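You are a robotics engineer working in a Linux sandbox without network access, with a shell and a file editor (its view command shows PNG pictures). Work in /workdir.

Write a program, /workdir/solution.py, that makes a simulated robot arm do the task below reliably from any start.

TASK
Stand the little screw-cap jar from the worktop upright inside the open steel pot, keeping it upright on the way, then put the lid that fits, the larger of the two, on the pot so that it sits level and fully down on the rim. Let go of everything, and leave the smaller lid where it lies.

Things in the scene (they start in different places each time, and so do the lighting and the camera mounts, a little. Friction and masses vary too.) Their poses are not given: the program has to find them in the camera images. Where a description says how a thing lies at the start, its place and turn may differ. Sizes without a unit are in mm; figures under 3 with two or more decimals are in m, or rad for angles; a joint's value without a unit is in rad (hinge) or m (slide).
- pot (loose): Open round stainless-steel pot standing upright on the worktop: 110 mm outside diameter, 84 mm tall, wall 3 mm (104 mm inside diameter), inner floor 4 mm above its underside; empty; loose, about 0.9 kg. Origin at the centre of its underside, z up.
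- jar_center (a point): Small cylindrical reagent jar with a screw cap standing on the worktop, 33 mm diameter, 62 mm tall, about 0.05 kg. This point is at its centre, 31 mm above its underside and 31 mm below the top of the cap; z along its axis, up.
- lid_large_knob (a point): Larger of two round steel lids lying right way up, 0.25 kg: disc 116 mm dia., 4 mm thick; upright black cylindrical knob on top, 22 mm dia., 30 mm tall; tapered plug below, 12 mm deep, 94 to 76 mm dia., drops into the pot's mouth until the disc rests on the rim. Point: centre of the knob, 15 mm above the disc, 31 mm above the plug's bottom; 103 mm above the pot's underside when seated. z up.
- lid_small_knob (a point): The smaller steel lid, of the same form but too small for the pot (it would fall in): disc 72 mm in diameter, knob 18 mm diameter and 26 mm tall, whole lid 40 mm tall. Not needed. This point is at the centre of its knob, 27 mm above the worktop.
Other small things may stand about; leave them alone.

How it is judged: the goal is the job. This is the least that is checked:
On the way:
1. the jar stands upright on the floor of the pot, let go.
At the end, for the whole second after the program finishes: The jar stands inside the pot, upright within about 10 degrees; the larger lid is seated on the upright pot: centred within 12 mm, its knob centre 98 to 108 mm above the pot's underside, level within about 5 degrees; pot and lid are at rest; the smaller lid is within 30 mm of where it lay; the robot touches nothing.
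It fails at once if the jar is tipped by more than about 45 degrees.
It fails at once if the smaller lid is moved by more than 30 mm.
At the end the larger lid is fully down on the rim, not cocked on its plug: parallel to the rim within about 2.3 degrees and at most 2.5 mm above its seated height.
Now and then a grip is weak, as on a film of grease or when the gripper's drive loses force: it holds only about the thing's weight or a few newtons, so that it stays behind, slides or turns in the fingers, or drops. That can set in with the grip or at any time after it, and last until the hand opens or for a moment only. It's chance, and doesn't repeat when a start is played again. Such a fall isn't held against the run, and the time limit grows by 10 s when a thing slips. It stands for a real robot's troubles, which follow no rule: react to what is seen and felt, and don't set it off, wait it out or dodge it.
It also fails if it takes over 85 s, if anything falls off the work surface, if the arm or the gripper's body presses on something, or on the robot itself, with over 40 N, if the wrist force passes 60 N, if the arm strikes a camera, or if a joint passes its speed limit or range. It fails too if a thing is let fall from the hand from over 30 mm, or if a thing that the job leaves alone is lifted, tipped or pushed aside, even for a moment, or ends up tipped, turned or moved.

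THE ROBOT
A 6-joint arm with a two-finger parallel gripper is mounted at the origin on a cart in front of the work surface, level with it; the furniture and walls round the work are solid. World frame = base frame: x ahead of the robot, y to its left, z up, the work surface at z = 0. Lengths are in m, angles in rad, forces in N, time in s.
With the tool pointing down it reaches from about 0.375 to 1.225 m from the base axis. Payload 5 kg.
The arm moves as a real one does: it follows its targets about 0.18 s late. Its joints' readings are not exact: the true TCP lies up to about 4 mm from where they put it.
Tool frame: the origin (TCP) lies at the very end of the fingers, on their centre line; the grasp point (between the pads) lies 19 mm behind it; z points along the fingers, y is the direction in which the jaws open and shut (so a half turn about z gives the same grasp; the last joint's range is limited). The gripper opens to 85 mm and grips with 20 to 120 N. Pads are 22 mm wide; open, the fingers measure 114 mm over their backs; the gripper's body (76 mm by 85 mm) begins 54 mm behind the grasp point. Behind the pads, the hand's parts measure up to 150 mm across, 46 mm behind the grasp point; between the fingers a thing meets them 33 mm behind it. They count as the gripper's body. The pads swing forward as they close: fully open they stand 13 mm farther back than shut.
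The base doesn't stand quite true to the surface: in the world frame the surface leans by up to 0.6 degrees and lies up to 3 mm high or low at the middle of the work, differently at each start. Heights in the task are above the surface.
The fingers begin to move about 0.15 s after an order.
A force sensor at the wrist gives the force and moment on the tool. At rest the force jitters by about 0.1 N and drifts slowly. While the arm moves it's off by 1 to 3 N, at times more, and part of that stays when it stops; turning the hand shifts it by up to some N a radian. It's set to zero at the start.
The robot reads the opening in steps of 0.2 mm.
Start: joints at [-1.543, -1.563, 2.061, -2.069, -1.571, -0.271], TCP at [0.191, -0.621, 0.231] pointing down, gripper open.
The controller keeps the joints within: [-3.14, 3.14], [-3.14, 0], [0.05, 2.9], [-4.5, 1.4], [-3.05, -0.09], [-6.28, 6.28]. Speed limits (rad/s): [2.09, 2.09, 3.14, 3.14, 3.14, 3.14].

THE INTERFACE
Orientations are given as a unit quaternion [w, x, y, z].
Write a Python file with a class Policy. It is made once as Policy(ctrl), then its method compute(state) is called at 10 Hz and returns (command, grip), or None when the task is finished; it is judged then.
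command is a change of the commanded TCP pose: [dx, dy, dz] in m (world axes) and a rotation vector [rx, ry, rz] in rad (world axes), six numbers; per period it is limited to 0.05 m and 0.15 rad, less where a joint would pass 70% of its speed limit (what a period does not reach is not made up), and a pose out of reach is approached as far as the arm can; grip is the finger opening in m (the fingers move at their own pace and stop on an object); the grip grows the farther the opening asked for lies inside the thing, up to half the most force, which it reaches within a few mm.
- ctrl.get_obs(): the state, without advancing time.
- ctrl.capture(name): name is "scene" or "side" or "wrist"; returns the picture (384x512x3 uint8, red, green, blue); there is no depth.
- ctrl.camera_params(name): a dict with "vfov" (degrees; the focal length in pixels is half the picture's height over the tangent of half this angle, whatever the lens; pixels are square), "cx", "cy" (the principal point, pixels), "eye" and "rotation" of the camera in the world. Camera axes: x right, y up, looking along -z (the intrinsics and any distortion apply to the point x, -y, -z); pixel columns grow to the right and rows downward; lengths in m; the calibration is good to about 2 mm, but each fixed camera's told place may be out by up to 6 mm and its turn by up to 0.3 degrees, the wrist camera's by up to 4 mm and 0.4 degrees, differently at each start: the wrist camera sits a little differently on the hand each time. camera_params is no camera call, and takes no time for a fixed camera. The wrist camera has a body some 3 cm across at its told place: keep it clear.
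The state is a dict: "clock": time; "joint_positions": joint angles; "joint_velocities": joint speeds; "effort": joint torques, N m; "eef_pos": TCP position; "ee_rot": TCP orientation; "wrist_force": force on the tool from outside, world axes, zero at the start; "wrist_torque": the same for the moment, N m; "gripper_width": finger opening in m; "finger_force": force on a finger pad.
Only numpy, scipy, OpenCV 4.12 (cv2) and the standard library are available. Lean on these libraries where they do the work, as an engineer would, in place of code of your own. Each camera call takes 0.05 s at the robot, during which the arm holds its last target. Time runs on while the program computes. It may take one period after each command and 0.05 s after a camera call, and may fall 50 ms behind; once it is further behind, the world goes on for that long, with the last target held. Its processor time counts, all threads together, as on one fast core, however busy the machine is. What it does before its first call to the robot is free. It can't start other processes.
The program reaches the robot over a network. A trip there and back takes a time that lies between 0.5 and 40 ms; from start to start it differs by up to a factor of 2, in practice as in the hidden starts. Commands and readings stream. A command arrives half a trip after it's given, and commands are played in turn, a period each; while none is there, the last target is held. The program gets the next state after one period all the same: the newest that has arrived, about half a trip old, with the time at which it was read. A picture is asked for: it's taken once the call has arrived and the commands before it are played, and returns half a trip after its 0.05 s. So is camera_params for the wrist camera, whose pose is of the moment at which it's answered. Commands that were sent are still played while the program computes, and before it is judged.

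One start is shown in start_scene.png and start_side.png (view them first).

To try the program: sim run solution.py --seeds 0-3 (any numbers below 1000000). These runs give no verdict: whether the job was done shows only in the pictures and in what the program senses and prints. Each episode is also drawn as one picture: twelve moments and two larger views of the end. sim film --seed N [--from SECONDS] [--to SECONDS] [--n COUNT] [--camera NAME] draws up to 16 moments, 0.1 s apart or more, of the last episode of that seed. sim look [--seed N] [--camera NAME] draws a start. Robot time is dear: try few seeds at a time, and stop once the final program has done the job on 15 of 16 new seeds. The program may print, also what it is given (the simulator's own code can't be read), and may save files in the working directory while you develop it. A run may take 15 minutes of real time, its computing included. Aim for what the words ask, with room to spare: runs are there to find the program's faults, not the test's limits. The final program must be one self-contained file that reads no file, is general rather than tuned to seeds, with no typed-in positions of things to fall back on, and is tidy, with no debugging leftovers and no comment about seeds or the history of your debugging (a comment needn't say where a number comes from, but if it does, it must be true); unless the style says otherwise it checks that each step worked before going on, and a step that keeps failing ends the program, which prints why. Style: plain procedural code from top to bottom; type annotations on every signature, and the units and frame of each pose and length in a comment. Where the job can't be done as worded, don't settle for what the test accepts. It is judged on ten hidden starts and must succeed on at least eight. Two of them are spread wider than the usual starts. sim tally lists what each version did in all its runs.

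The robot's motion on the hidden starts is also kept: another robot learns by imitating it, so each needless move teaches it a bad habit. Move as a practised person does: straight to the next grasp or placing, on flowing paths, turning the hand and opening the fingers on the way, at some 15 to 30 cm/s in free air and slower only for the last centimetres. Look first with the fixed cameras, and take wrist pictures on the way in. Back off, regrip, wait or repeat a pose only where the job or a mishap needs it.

View /workdir/start_scene.png

View /workdir/start_side.png

```bash
cd /workdir; ls -la; sim --help; sim run --help; sim look --help; sim film --help; nproc; python3 -c "import cv2,scipy,numpy;print(cv2.__version__,scipy.__version__,numpy.__version__)"
```

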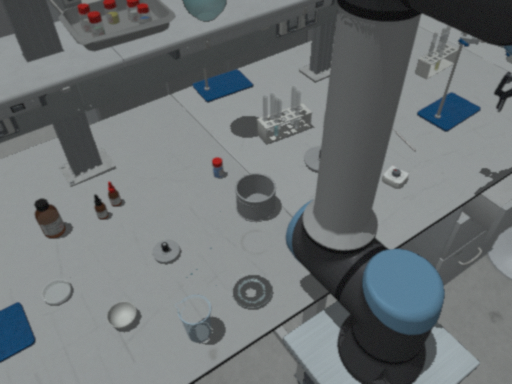

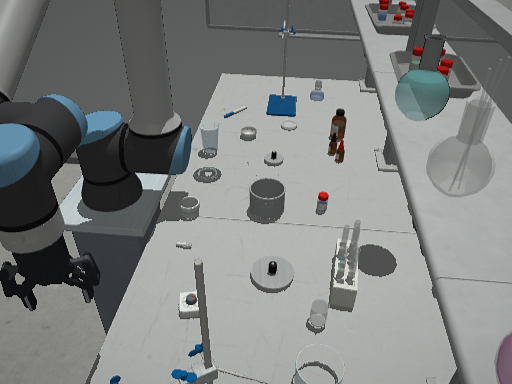

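```text
total 512
drwxr-xr-x  3 agent agent   4096 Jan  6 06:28 .
drwxr-xr-x 23 root  root    4096 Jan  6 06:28 ..
drwxr-xr-x  2 agent agent   4096 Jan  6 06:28 pics
-rw-r--r--  1 agent agent 267565 Jan  1  1970 start_scene.png
-rw-r--r--  1 agent agent 237970 Jan  1  1970 start_side.png
usage: sim [-h] {run,look,film,tally} ...

positional arguments:
  {run,look,film,tally}

options:
  -h, --help            show this help message and exit
usage: sim run [-h] [--seeds SEEDS] [--film] program

positional arguments:
  program

options:
  -h, --help     show this help message and exit
  --seeds SEEDS
  --film
usage: sim look [-h] [--seed SEED] [--camera CAMERA]

options:
  -h, --help       show this help message and exit
  --seed SEED
  --camera CAMERA
usage: sim film [-h] [--seed SEED] [--from START] [--to STOP] [--n N]
                [--camera CAMERA]

options:
  -h, --help       show this help message and exit
  --seed SEED
  --from START
  --to STOP
  --n N
  --camera CAMERA
4
4.12.0 1.16.1 2.3.5
```

```bash
cd /workdir; for s in 1 2 3; do sim look --seed $s; done; sim look --seed 1 --camera wrist; ls -la pics; sim tally
```

```text
picture: /workdir/pics/look_1.png
picture: /workdir/pics/look_2.png
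picture: /workdir/pics/look_3.png
picture: /workdir/pics/look_4.png
total 1084
drwxr-xr-x 2 agent agent   4096 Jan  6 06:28 .
drwxr-xr-x 3 agent agent   4096 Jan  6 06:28 ..
-rw-r--r-- 1 agent agent 265241 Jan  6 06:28 look_1.png
-rw-r--r-- 1 agent agent 265918 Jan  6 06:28 look_2.png
-rw-r--r-- 1 agent agent 266590 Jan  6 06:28 look_3.png
-rw-r--r-- 1 agent agent 296407 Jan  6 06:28 look_4.png
no runs yet
```

```bash
cd /workdir; mkdir -p data; cat > probe.py <<'E'
import numpy as np, cv2, pickle, time, os
class Policy:
    def __init__(s, ctrl): s.c=ctrl
    def compute(s, st):
        d={'st':st}
        for n in ('scene','side','wrist'):
            d[n]=(s.c.capture(n), s.c.camera_params(n))
            print(n,d[n][1])
        print(st)
        k=len(os.listdir('/workdir/data'))
        pickle.dump(d,open(f'/workdir/data/s{time.time():.3f}.pkl','wb'))
        return None
E
sim run probe.py --seeds 0-1; ls data pics
```

View /workdir/pics/look_4.png

```text
seed 0: ran (1.49 s)
  peaks (forces smoothed over 0.04 s; joint_speed as a share of its limit): {'wrist_N': 0.03, 'joint_speed': 0.0}
  printed:
    scene {'vfov': 44.62664820304508, 'cx': 258.3029756981087, 'cy': 196.44831744015636, 'eye': array([-0.24027044,  0.46872967,  0.98166926]), 'rotation': array([-0.41562672, -0.17788837,  0.32599942,  0.83026173])}
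    side {'vfov': 48.461867671630415, 'cx': 262.4904383539315, 'cy': 190.76398711411377, 'eye': array([ 0.55901491, -1.07543161,  0.83934453]), 'rotation': array([0.8941772 , 0.44714771, 0.01754408, 0.0140805 ])}
    wrist {'vfov': 71.91694851131936, 'cx': 257.1975061584141, 'cy': 190.12693860909633, 'eye': array([ 0.23060012, -0.69632175,  0.37363242]), 'rotation': array([-0.1466295 ,  0.0243068 , -0.16164284,  0.97559242])}
    {'clock': 0.0, 'joint_positions': array([-1.54301415, -1.56330764,  2.0612269 , -2.06879468, -1.57079984,
           -0.27103684]), 'joint_velocities': array([ 1.78310773e-03, -8.46484504e-04, -2.84912295e-03, -1.10760758e-03,
           -2.81624366e-03,  3.31758523e-05]), 'effort': array([-1.79009299e-01, -4.18759166e+01, -4.16549590e+01, -4.13651012e+00,
           -5.37620730e-04,  1.88525502e-03]), 'eef_pos': array([ 0.19132906, -0.62120649,  0.23133357]), 'ee_rot': array([ 3.22342625e-05,  8.04484855e-01, -5.93973161e-01,  2.29807317e-05]), 'wrist_force': array([0., 0., 0.]), 'wrist_torque': array([-4.16907412e-05, -5.86602048e-04,  3.54841679e-04]), 'finger_force': 0.0, 'gripper_width': 0.08547}
seed 1: ran (1.47 s)
  peaks (forces smoothed over 0.04 s; joint_speed as a share of its limit): {'wrist_N': 0.04, 'joint_speed': 0.0}
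  printed:
    scene {'vfov': 44.62664820304508, 'cx': 258.3029756981087, 'cy': 196.44831744015636, 'eye': array([-0.21614066,  0.49310784,  0.98442909]), 'rotation': array([-0.43838245, -0.17583078,  0.32837255,  0.81797056])}
    side {'vfov': 48.461867671630415, 'cx': 262.4904383539315, 'cy': 190.76398711411377, 'eye': array([ 0.58362462, -1.06527702,  0.86559974]), 'rotation': array([0.90191554, 0.43066183, 0.02161237, 0.02473146])}
    wrist {'vfov': 71.91694851131936, 'cx': 257.1975061584141, 'cy': 190.12693860909633, 'eye': array([ 0.23060121, -0.69632092,  0.37362535]), 'rotation': array([-0.14662939,  0.02430676, -0.16164286,  0.97559243])}
    {'clock': 0.0, 'joint_positions': array([-1.54299695, -1.563292  ,  2.06120305, -2.06881164, -1.57079511,
           -0.27099147]), 'joint_velocities': array([-5.32947000e-04,  5.39894241e-04, -2.72457674e-03, -3.79306781e-05,
            3.04471581e-03,  2.46706056e-03]), 'effort': array([ 3.79773417e-01, -4.23181444e+01, -4.15230892e+01, -4.12398933e+00,
            2.14009794e-02,  3.74647847e-03]), 'eef_pos': array([ 0.19134165, -0.62122228,  0.23134064]), 'ee_rot': array([ 4.06865220e-05,  8.04476488e-01, -5.93984493e-01,  3.25994823e-05]), 'wrist_force': array([0., 0., 0.]), 'wrist_torque': array([0.00679905, 0.00453244, 0.00256196]), 'finger_force': 0.0, 'gripper_width': 0.08547}
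2 run
data:
s1799216946.982.pkl
s1799216948.706.pkl

pics:
look_1.png
look_2.png
look_3.png
look_4.png
```

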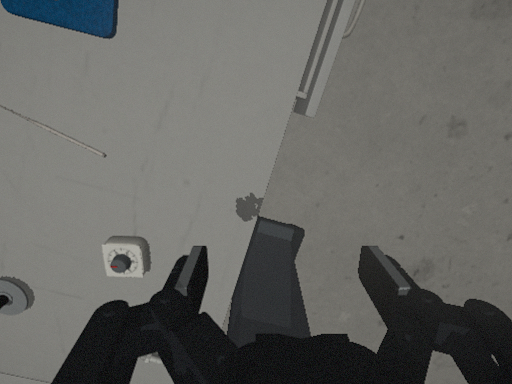

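```bash
cd /workdir; sed -i '/print(/d' probe.py; sim run probe.py --seeds 2-11 | grep -c ran; cat > mont.py <<'E'
import pickle,glob,cv2,numpy as np
fs=sorted(glob.glob('data/s*.pkl'))
D=[pickle.load(open(f,'rb')) for f in fs]
for n in ('scene','side'):
    ims=[d[n][0][:,:,::-1] for d in D]
    for k in range(0,12,6):
        cv2.imwrite(f'pics/m_{n}{k}.png',np.vstack([np.hstack(ims[k:k+3]),np.hstack(ims[k+3:k+6])]))
E
python3 mont.py
```

View /workdir/pics/m_scene0.png

View /workdir/pics/m_side0.png

View /workdir/pics/m_scene6.png

View /workdir/pics/m_side6.png

```text
10
```

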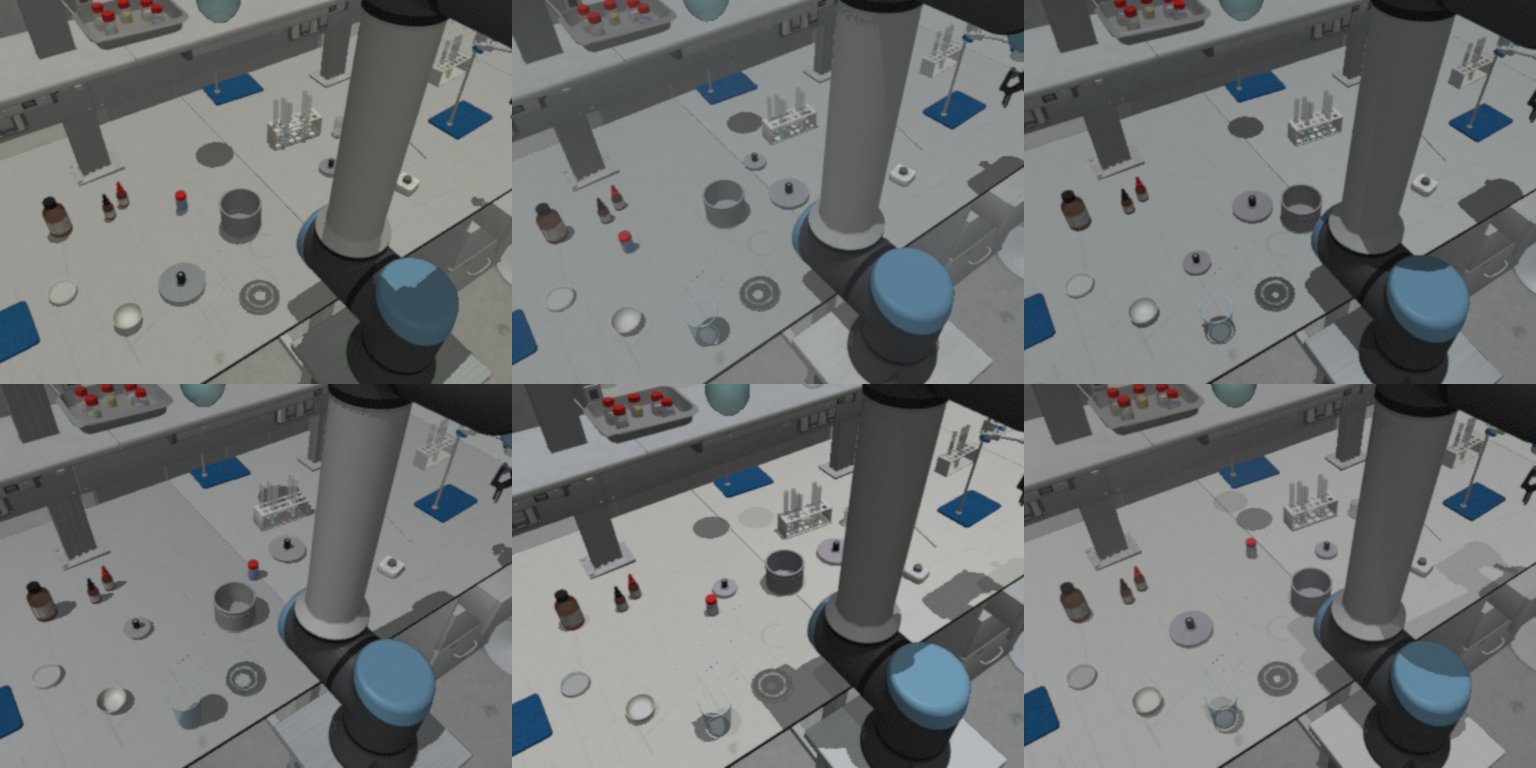

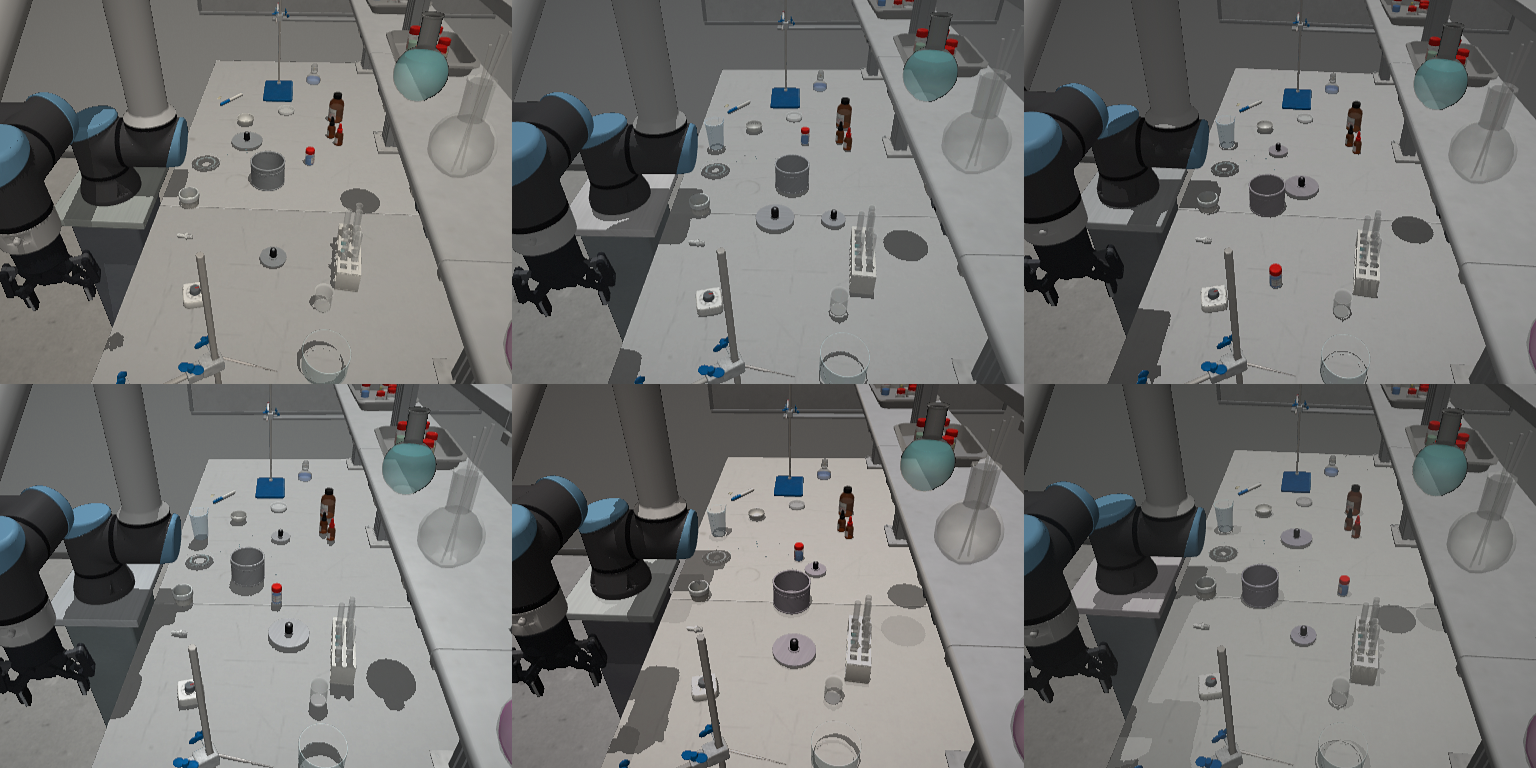

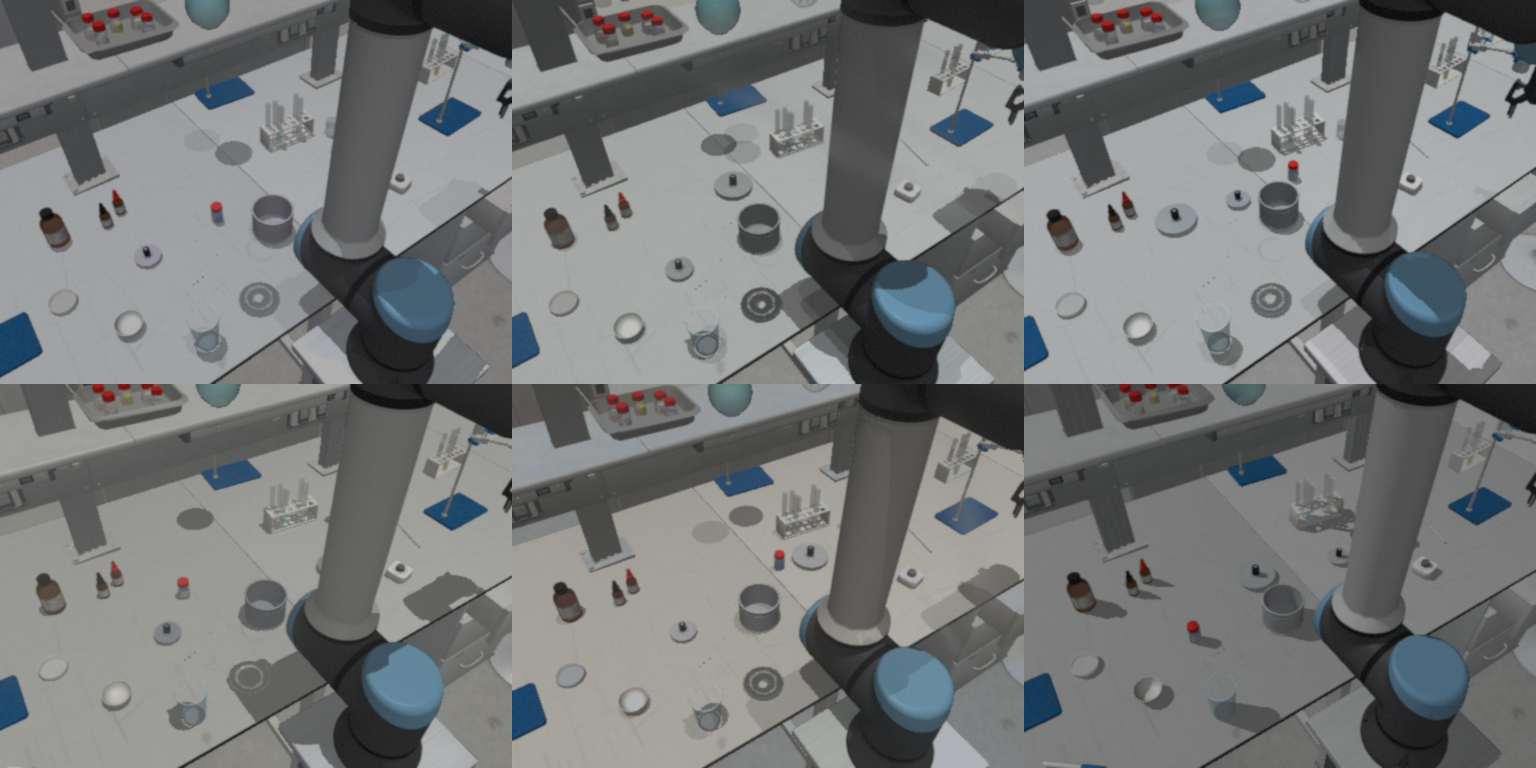

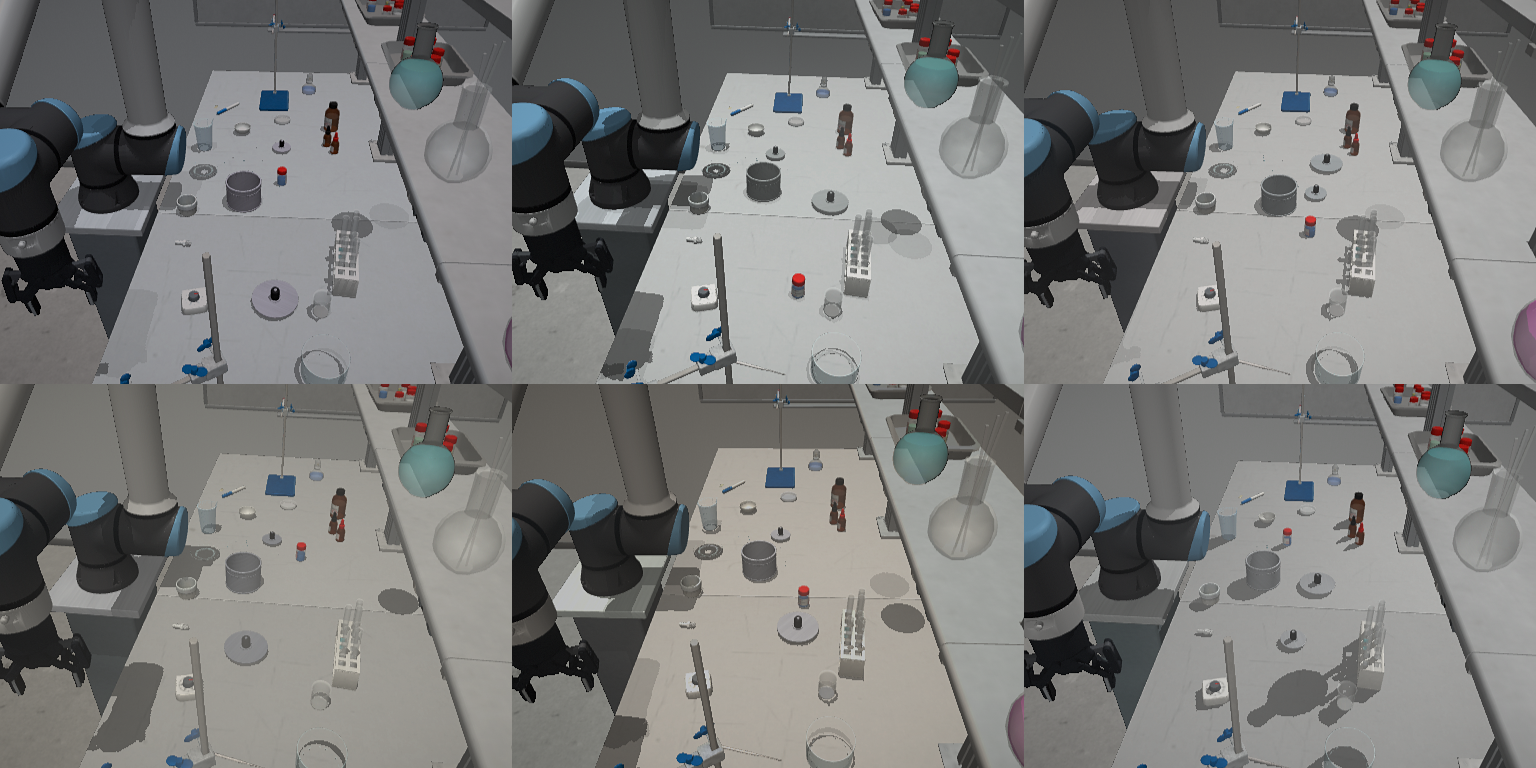

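```bash
cd /workdir; cat > util.py <<'E'
import pickle,glob,cv2,numpy as np
from scipy.spatial.transform import Rotation as R
D=[pickle.load(open(f,'rb')) for f in sorted(glob.glob('data/s*.pkl'))]
def proj(p,P):
    q=p['rotation'];Rm=R.from_quat([*q[1:],q[0]]).as_matrix()
    c=(P-p['eye'])@Rm; f=192/np.tan(np.radians(p['vfov'])/2)
    return np.stack([p['cx']+f*c[...,0]/-c[...,2],p['cy']+f*c[...,1]/c[...,2]],-1)
E
cat > t.py <<'E'
from util import *
xs=np.arange(1.1,0.1,-0.0013);ys=np.arange(0.75,-0.75,-0.0013)
X,Y=np.meshgrid(xs,ys,indexing='ij')
out=[]
for n in('scene','side'):
    im,p=D[1][n]; uv=proj(p,np.stack([X,Y,0*X],-1)).astype('f4')
    o=cv2.remap(im[:,:,::-1],uv[...,0],uv[...,1],cv2.INTER_CUBIC)
    for x in np.arange(.2,1.1,.1):
        r=int((1.1-x)/.0013); cv2.line(o,(0,r),(2000,r),(0,255,0),1); cv2.putText(o,f'{x:.1f}',(0,r),0,.5,(0,0,255))
    for y in np.arange(-.7,.71,.1):
        r=int((.75-y)/.0013); cv2.line(o,(r,0),(r,2000),(0,255,0),1); cv2.putText(o,f'{y:.1f}',(r,12),0,.5,(0,0,255))
    out.append(o)
cv2.imwrite('pics/t.png',np.vstack(out))
cv2.imwrite('pics/t2.png',np.hstack([cv2.resize(D[i]['side'][0][100:330,190:370,::-1],None,fx=3.5,fy=3.5,interpolation=cv2.INTER_CUBIC) for i in (2,9,11)]))
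E
python3 t.py
```

View /workdir/pics/t.png

View /workdir/pics/t2.png

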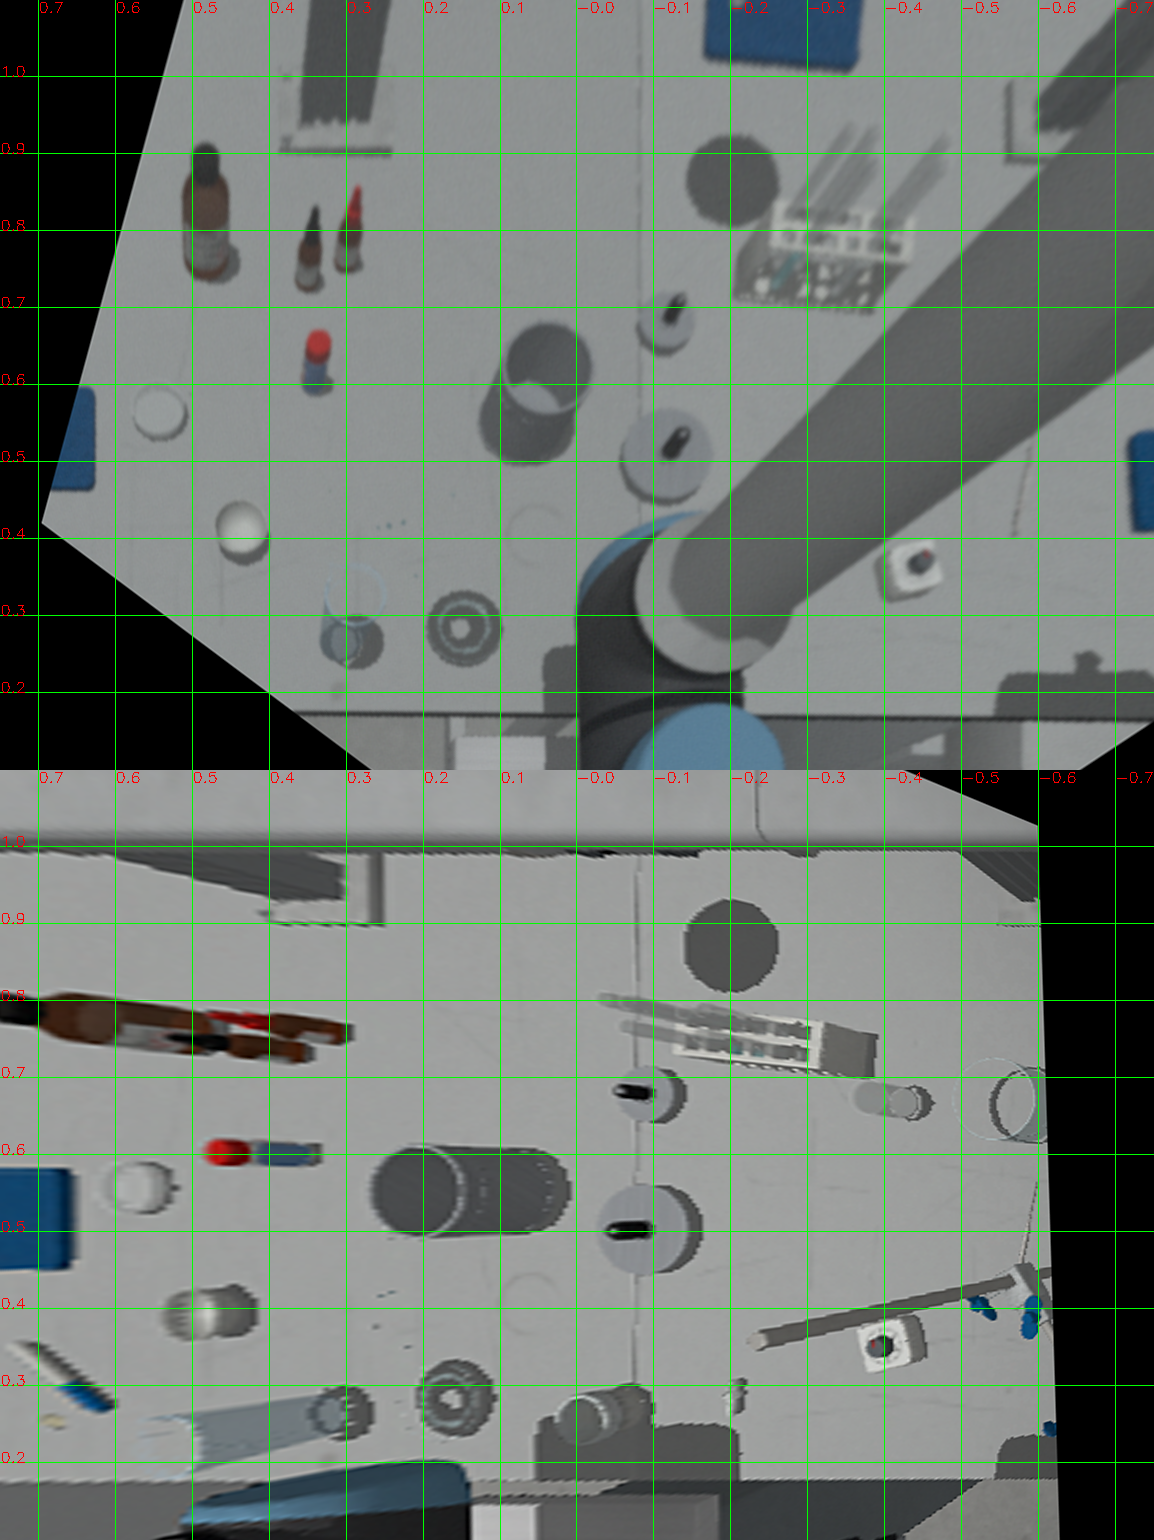

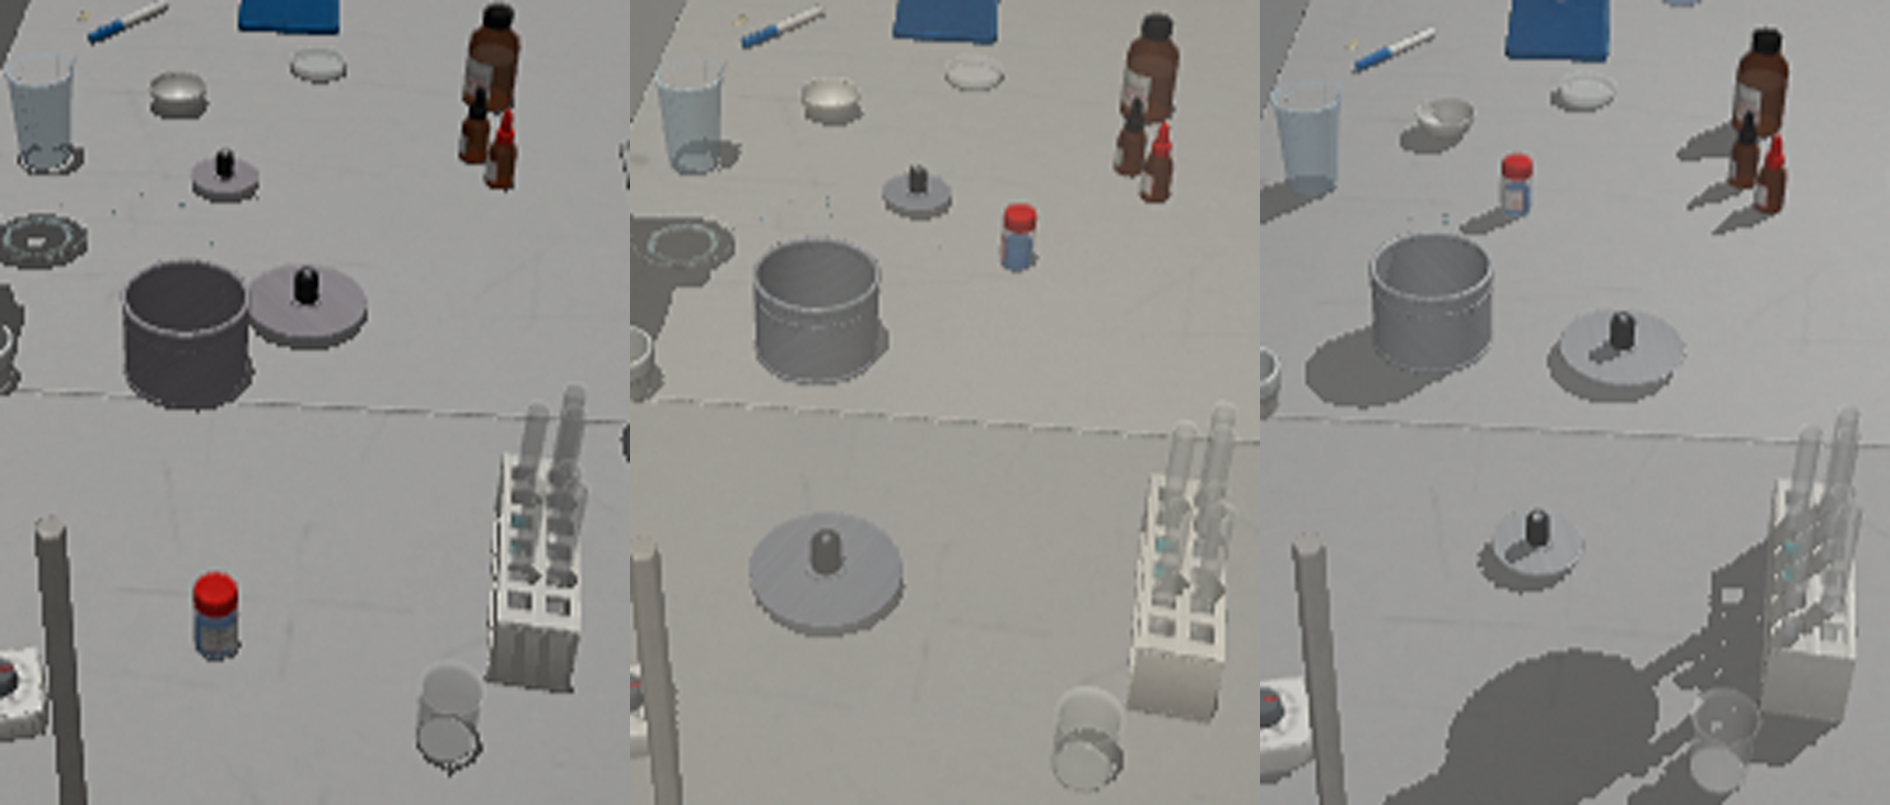

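```bash
cd /workdir; cat > det.py <<'E'
from util import *
import time
CELL=0.002
XS=np.arange(0.25,0.9,CELL);YS=np.arange(-0.64,0.64,CELL)
def homog(p,z):
    g=np.float32([[0,0],[600,0],[600,300],[0,300]])
    P=np.c_[XS[0]+g[:,1]*CELL,YS[0]+g[:,0]*CELL,[z]*4]
    return cv2.getPerspectiveTransform(g,proj(p,P).astype('f4'))
def plan(im,p,z):
    return cv2.warpPerspective(im,homog(p,z),(len(YS),len(XS)),flags=cv2.INTER_LINEAR|cv2.WARP_INVERSE_MAP,borderMode=cv2.BORDER_REPLICATE)
def ring(logim,p,z,r,near=False):
    im=cv2.GaussianBlur(plan(logim,p,z),(0,0),0.8)
    gx=cv2.Sobel(im,cv2.CV_32F,1,0,scale=1/8);gy=cv2.Sobel(im,cv2.CV_32F,0,1,scale=1/8)
    xx=(gx*gx).sum(2);yy=(gy*gy).sum(2);xy=(gx*gy).sum(2)
    n=xx+yy+0.02**2
    k=int(r/CELL)+4
    v,u=np.mgrid[-k:k+1,-k:k+1].astype('f4');a=np.arctan2(v,u)
    w=np.exp(-0.5*((np.hypot(u,v)-r/CELL)/0.8)**2)
    if near:
        e=p['eye'][:2]-[.575,0]; w*=(v*e[0]+u*e[1]>0)
    w/=w.sum()
    return cv2.filter2D((xx-yy)/n,-1,w*np.cos(2*a))+cv2.filter2D(2*xy/n,-1,w*np.sin(2*a))
def scores(im,p):
    f=im.astype('f4'); lg=np.log(f+8)
    g=lg.mean(2)
    hat=cv2.morphologyEx(g,cv2.MORPH_BLACKHAT,np.ones((13,13),'u1'))
    knob=lambda z:np.clip(cv2.GaussianBlur(plan(hat,p,z),(0,0),2)/0.45,0,1)
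    red=np.clip((lg[...,0]-np.maximum(lg[...,1],lg[...,2])-0.3)/0.4,0,1)*np.clip((f[...,0]-60)/30,0,1)
    rp=plan(red,p,0.057)
    jar=cv2.GaussianBlur(rp,(0,0),5)
    pos=lambda a:np.maximum(a,0)
    return dict(pot=np.sqrt(pos(ring(lg,p,.084,.054))*pos(ring(lg,p,0.002,.055,True))),
      big=pos(ring(lg,p,.015,.058))*knob(.031),small=pos(ring(lg,p,.013,.036))*knob(.027),jar=jar)
if __name__=='__main__':
  cv2.setNumThreads(1)
  outs=[]
  for i,d in enumerate(D):
    t=time.process_time()
    S={n:scores(*d[n]) for n in('scene','side')}
    s='';vis=d['side'][0][:,:,::-1].copy()
    for o,z in (('pot',.084),('big',.03),('small',.03),('jar',.06)):
        a,b=[cv2.dilate(S[n][o],np.ones((7,7))) for n in S]
        T=cv2.GaussianBlur(a+b,(0,0),1.5); r,c=np.unravel_index(T.argmax(),T.shape)
        T2=T.copy();cv2.circle(T2,(int(c),int(r)),20,0,-1)
        s+=f'{o} {XS[r]:.3f} {YS[c]:+.3f} {a[r,c]:.2f}+{b[r,c]:.2f}/{T2.max():.2f} | '
        u=proj(d['side'][1],np.array([XS[r],YS[c],z])).astype(int);cv2.putText(vis,o[0],tuple(u),0,.5,(0,255,0),1)
    outs.append(vis[60:360,130:400])
    print(i,s,round(time.process_time()-t,2))
  cv2.imwrite('pics/t.png',np.vstack([np.hstack(outs[:6]),np.hstack(outs[6:12])]))
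E
python3 det.py
```

View /workdir/pics/t.png

```text
0 pot 0.512 +0.060 0.84+0.85/0.50 | big 0.422 +0.292 0.80+0.73/0.64 | small 0.546 -0.284 0.45+0.80/1.23 | jar 0.650 +0.170 0.76+0.82/1.10 |  1.34
1 pot 0.552 +0.072 0.90+0.58/0.47 | big 0.502 -0.106 0.67+0.73/0.70 | small 0.292 +0.146 0.59+0.54/1.11 | jar 0.600 +0.346 0.71+0.84/0.95 |  1.25
2 pot 0.458 -0.044 0.75+0.82/0.44 | big 0.562 +0.052 0.80+0.81/0.61 | small 0.470 +0.268 0.79+0.68/1.27 | jar 0.766 +0.304 0.45+0.51/0.77 |  1.22
3 pot 0.464 +0.066 0.87+0.57/0.50 | big 0.596 -0.202 0.70+0.46/0.65 | small 0.570 +0.312 0.72+0.52/1.01 | jar 0.560 -0.054 0.75+0.83/1.08 |  1.18
4 pot 0.558 -0.080 0.92+0.88/0.49 | big 0.574 -0.284 0.47+0.82/0.53 | small 0.634 +0.084 0.73+0.64/0.84 | jar 0.576 +0.156 0.73+0.79/0.93 |  1.18
5 pot 0.440 -0.068 0.79+0.90/0.47 | big 0.538 +0.260 0.78+0.76/0.69 | small 0.578 -0.230 0.72+0.78/1.07 | jar 0.696 -0.030 0.70+0.78/0.92 |  1.18
6 pot 0.452 -0.006 0.89+0.86/0.44 | big 0.562 -0.396 0.00+0.70/0.68 | small 0.366 -0.424 0.60+0.57/1.13 | jar 0.572 +0.098 0.72+0.82/1.03 |  1.2
7 pot 0.460 +0.040 0.93+0.89/0.51 | big 0.678 -0.002 0.76+0.82/0.70 | small 0.484 +0.274 0.77+0.65/1.31 | jar 0.584 -0.384 0.00+0.78/0.71 |  1.18
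8 pot 0.494 -0.030 0.89+0.84/0.51 | big 0.648 +0.216 0.75+0.71/0.56 | small 0.612 +0.034 0.68+0.69/1.15 | jar 0.594 -0.156 0.73+0.80/1.00 |  1.18
9 pot 0.438 +0.014 0.87+0.86/0.48 | big 0.478 -0.266 0.01+0.79/0.37 | small 0.510 +0.274 0.76+0.61/0.96 | jar 0.618 +0.168 0.70+0.84/0.96 |  1.18
10 pot 0.480 +0.036 0.88+0.84/0.48 | big 0.604 -0.226 0.60+0.58/0.72 | small 0.298 +0.142 0.58+0.58/1.07 | jar 0.622 -0.120 0.72+0.78/0.99 |  1.21
11 pot 0.422 +0.042 0.69+0.65/0.42 | big 0.600 +0.030 0.37+0.70/0.58 | small 0.364 -0.422 0.58+0.60/0.85 | jar 0.486 +0.278 0.73+0.84/1.04 |  1.17
```

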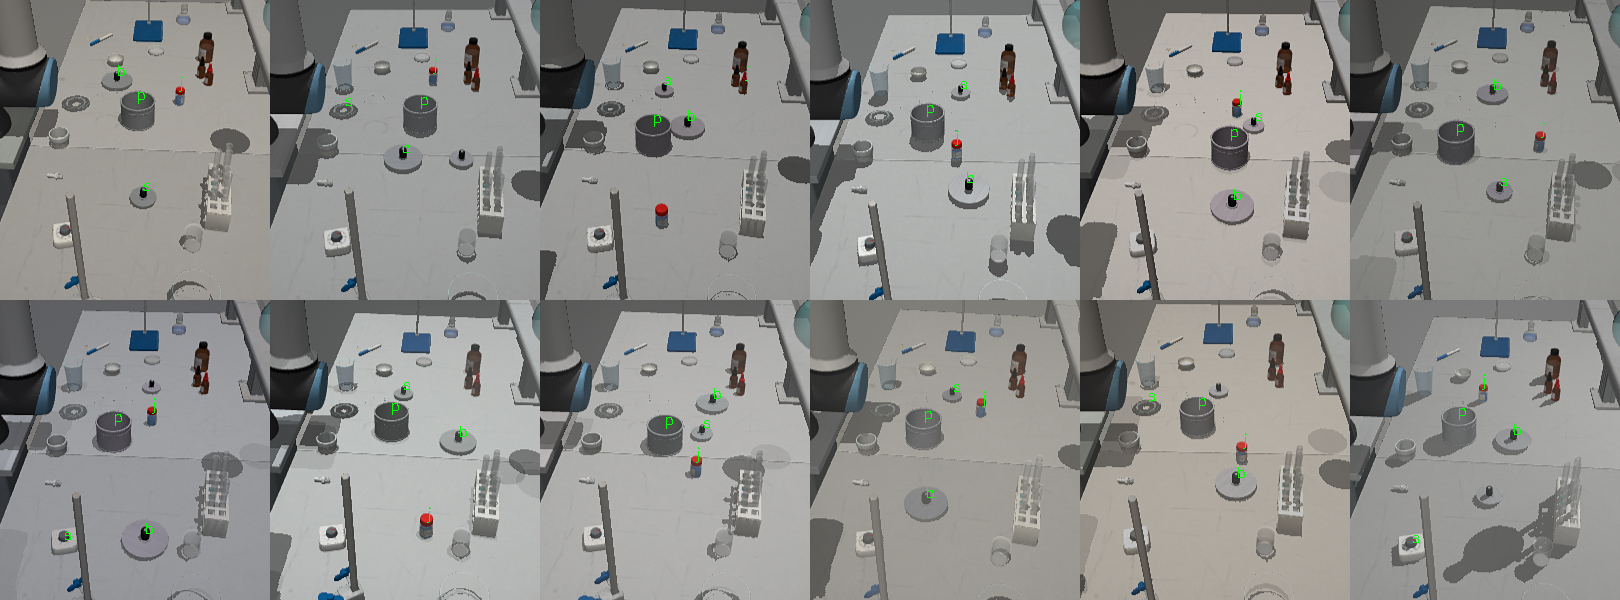

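```bash
cd /workdir; mkdir -p wd; cat > explore.py <<'E'
import numpy as np, pickle, time
from scipy.spatial.transform import Rotation as R
T={ # keyed on side eye x (development only)
}
import glob
D=[pickle.load(open(f,'rb')) for f in sorted(glob.glob('/workdir/data/s*.pkl'))]
POS={3:((.56,-.054),(.464,.066),(.596,-.202)),9:((.618,.168),(.438,.014),(.478,-.266)),11:((.486,.278),(.422,.042),(.6,.03)),4:((.576,.156),(.558,-.08),(.574,-.284))}
class Policy:
    def __init__(s,c): s.c=c; s.g=s.run(); s.log=[]; s.pics=[]
    def compute(s,st):
        s.log.append(st); r=next(s.g,None)
        if r is None: pickle.dump((s.log,s.pics),open(f'/workdir/wd/e{s.seed}.pkl','wb'))
        else: st['cmd']=s.p.copy()
        return r
    def pic(s,tag):
        a=s.c.get_obs(); im=s.c.capture('wrist'); b=s.c.get_obs()
        s.pics.append(dict(tag=tag,a=a,b=b,im=im,k=len(s.log)))
    def go(s,q,yaw,T,tag,grip,shots=()):
        p0=s.p.copy();y0=s.yaw;n=int(T*10)
        for i in range(1,n+1):
            u=i/n;u=u*u*(3-2*u);p=p0+(np.array(q)-p0)*u;y=y0+(yaw-y0)*u
            if i in shots: s.pic(tag)
            d=np.r_[p-s.p,0,0,y-s.yaw];s.p=p;s.yaw=y
            yield d,grip
    def run(s):
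        e=s.c.camera_params('side')['eye']; s.seed=int(np.argmin([np.linalg.norm(d['side'][1]['eye']-e) for d in D]))
        st=s.c.get_obs(); s.p=st['eef_pos'].copy(); q=st['ee_rot'];M=R.from_quat([*q[1:],q[0]]).as_matrix(); s.yaw=np.arctan2(M[1,0],M[0,0])
        s.pic('start'); s.pics[-1]['cam']=s.c.camera_params('wrist')
        j,p,l=POS[s.seed]
        yield from s.go((.45,-.3,.2),-2.6,2,'',.085)
        yield from s.go((*j,.15),-np.pi,2.4,'jar',.06,(14,19))
        yield from s.go((*j,.085),-np.pi,1,'jar',.06,(3,6))
        yield from s.go(s.p,-np.pi,.7,'jar',.06,(7,))
        s.pics[-1]['cam']=s.c.camera_params('wrist')
        yield from s.go((*j,.15),-np.pi,.7,'jar',.06)
        yield from s.go((*p,.15),-np.pi,1.3,'pot',.033,(4,7,10,13))
        yield from s.go(s.p,-np.pi,.7,'pot',.033,(7,))
        yield from s.go((*l,.14),-np.pi,1.4,'lid',.05,(8,12))
        yield from s.go((*l,.07),-np.pi,1,'lid',.05,(5,))
        yield from s.go(s.p,-np.pi,.7,'lid',.05,(7,))
E
sim run explore.py --seeds 3; sim run explore.py --seeds 11; sim run explore.py --seeds 9
cat > t.py <<'E'
import pickle,cv2,numpy as np
np.set_printoptions(precision=4,suppress=True,linewidth=150)
rows=[]
for s in (3,11,9):
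    log,pics=pickle.load(open(f'wd/e{s}.pkl','rb'))
    rows.append(np.hstack([pics[i]['im'][:,:,::-1] for i in (0,5,10,14)]))
    print(s,[ (round(p['a']['clock'],3),round(p['b']['clock'],3),round(log[p['k']]['clock'],3)) for p in pics])
cv2.imwrite('pics/t.png',np.vstack(rows))
for st in log[30:70]: print(round(st['clock'],3),st['eef_pos'],st['cmd'],st['wrist_force'],st['gripper_width'])
E
python3 t.py
```

View /workdir/pics/t.png

```text
seed 3: stopped at 0.07 s: the program stopped with an error, or used up its computing time (0.07 s)
  peaks (forces smoothed over 0.04 s; joint_speed as a share of its limit): {'wrist_N': 0.01, 'joint_speed': 0.0}
  printed:
    Traceback (most recent call last):
      File "/workdir/explore.py", line 11, in compute
        s.log.append(st); r=next(s.g,None)
                            ~~~~^^^^^^^^^^
      File "/workdir/explore.py", line 29, in run
        j,p,l=POS[s.seed]
              ~~~^^^^^^^^
    KeyError: 2
1 run
seed 11: ran (14.1 s)
  peaks (forces smoothed over 0.04 s; joint_speed as a share of its limit): {'wrist_N': 2.11, 'joint_speed': 0.46}
seed 11 drawn, picture: /workdir/pics/film_14_11.png
1 run
seed 9: stopped at 0.07 s: the program stopped with an error, or used up its computing time (0.07 s)
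  peaks (forces smoothed over 0.04 s; joint_speed as a share of its limit): {'wrist_N': 0.01, 'joint_speed': 0.0}
  printed:
    Traceback (most recent call last):
      File "/workdir/explore.py", line 11, in compute
        s.log.append(st); r=next(s.g,None)
                            ~~~~^^^^^^^^^^
      File "/workdir/explore.py", line 29, in run
        j,p,l=POS[s.seed]
              ~~~^^^^^^^^
    KeyError: 8
1 run
Traceback (most recent call last):
  File "/workdir/t.py", line 5, in <module>
    log,pics=pickle.load(open(f'wd/e{s}.pkl','rb'))
                         ~~~~^^^^^^^^^^^^^^^^^^^^^
FileNotFoundError: [Errno 2] No such file or directory: 'wd/e3.pkl'
```

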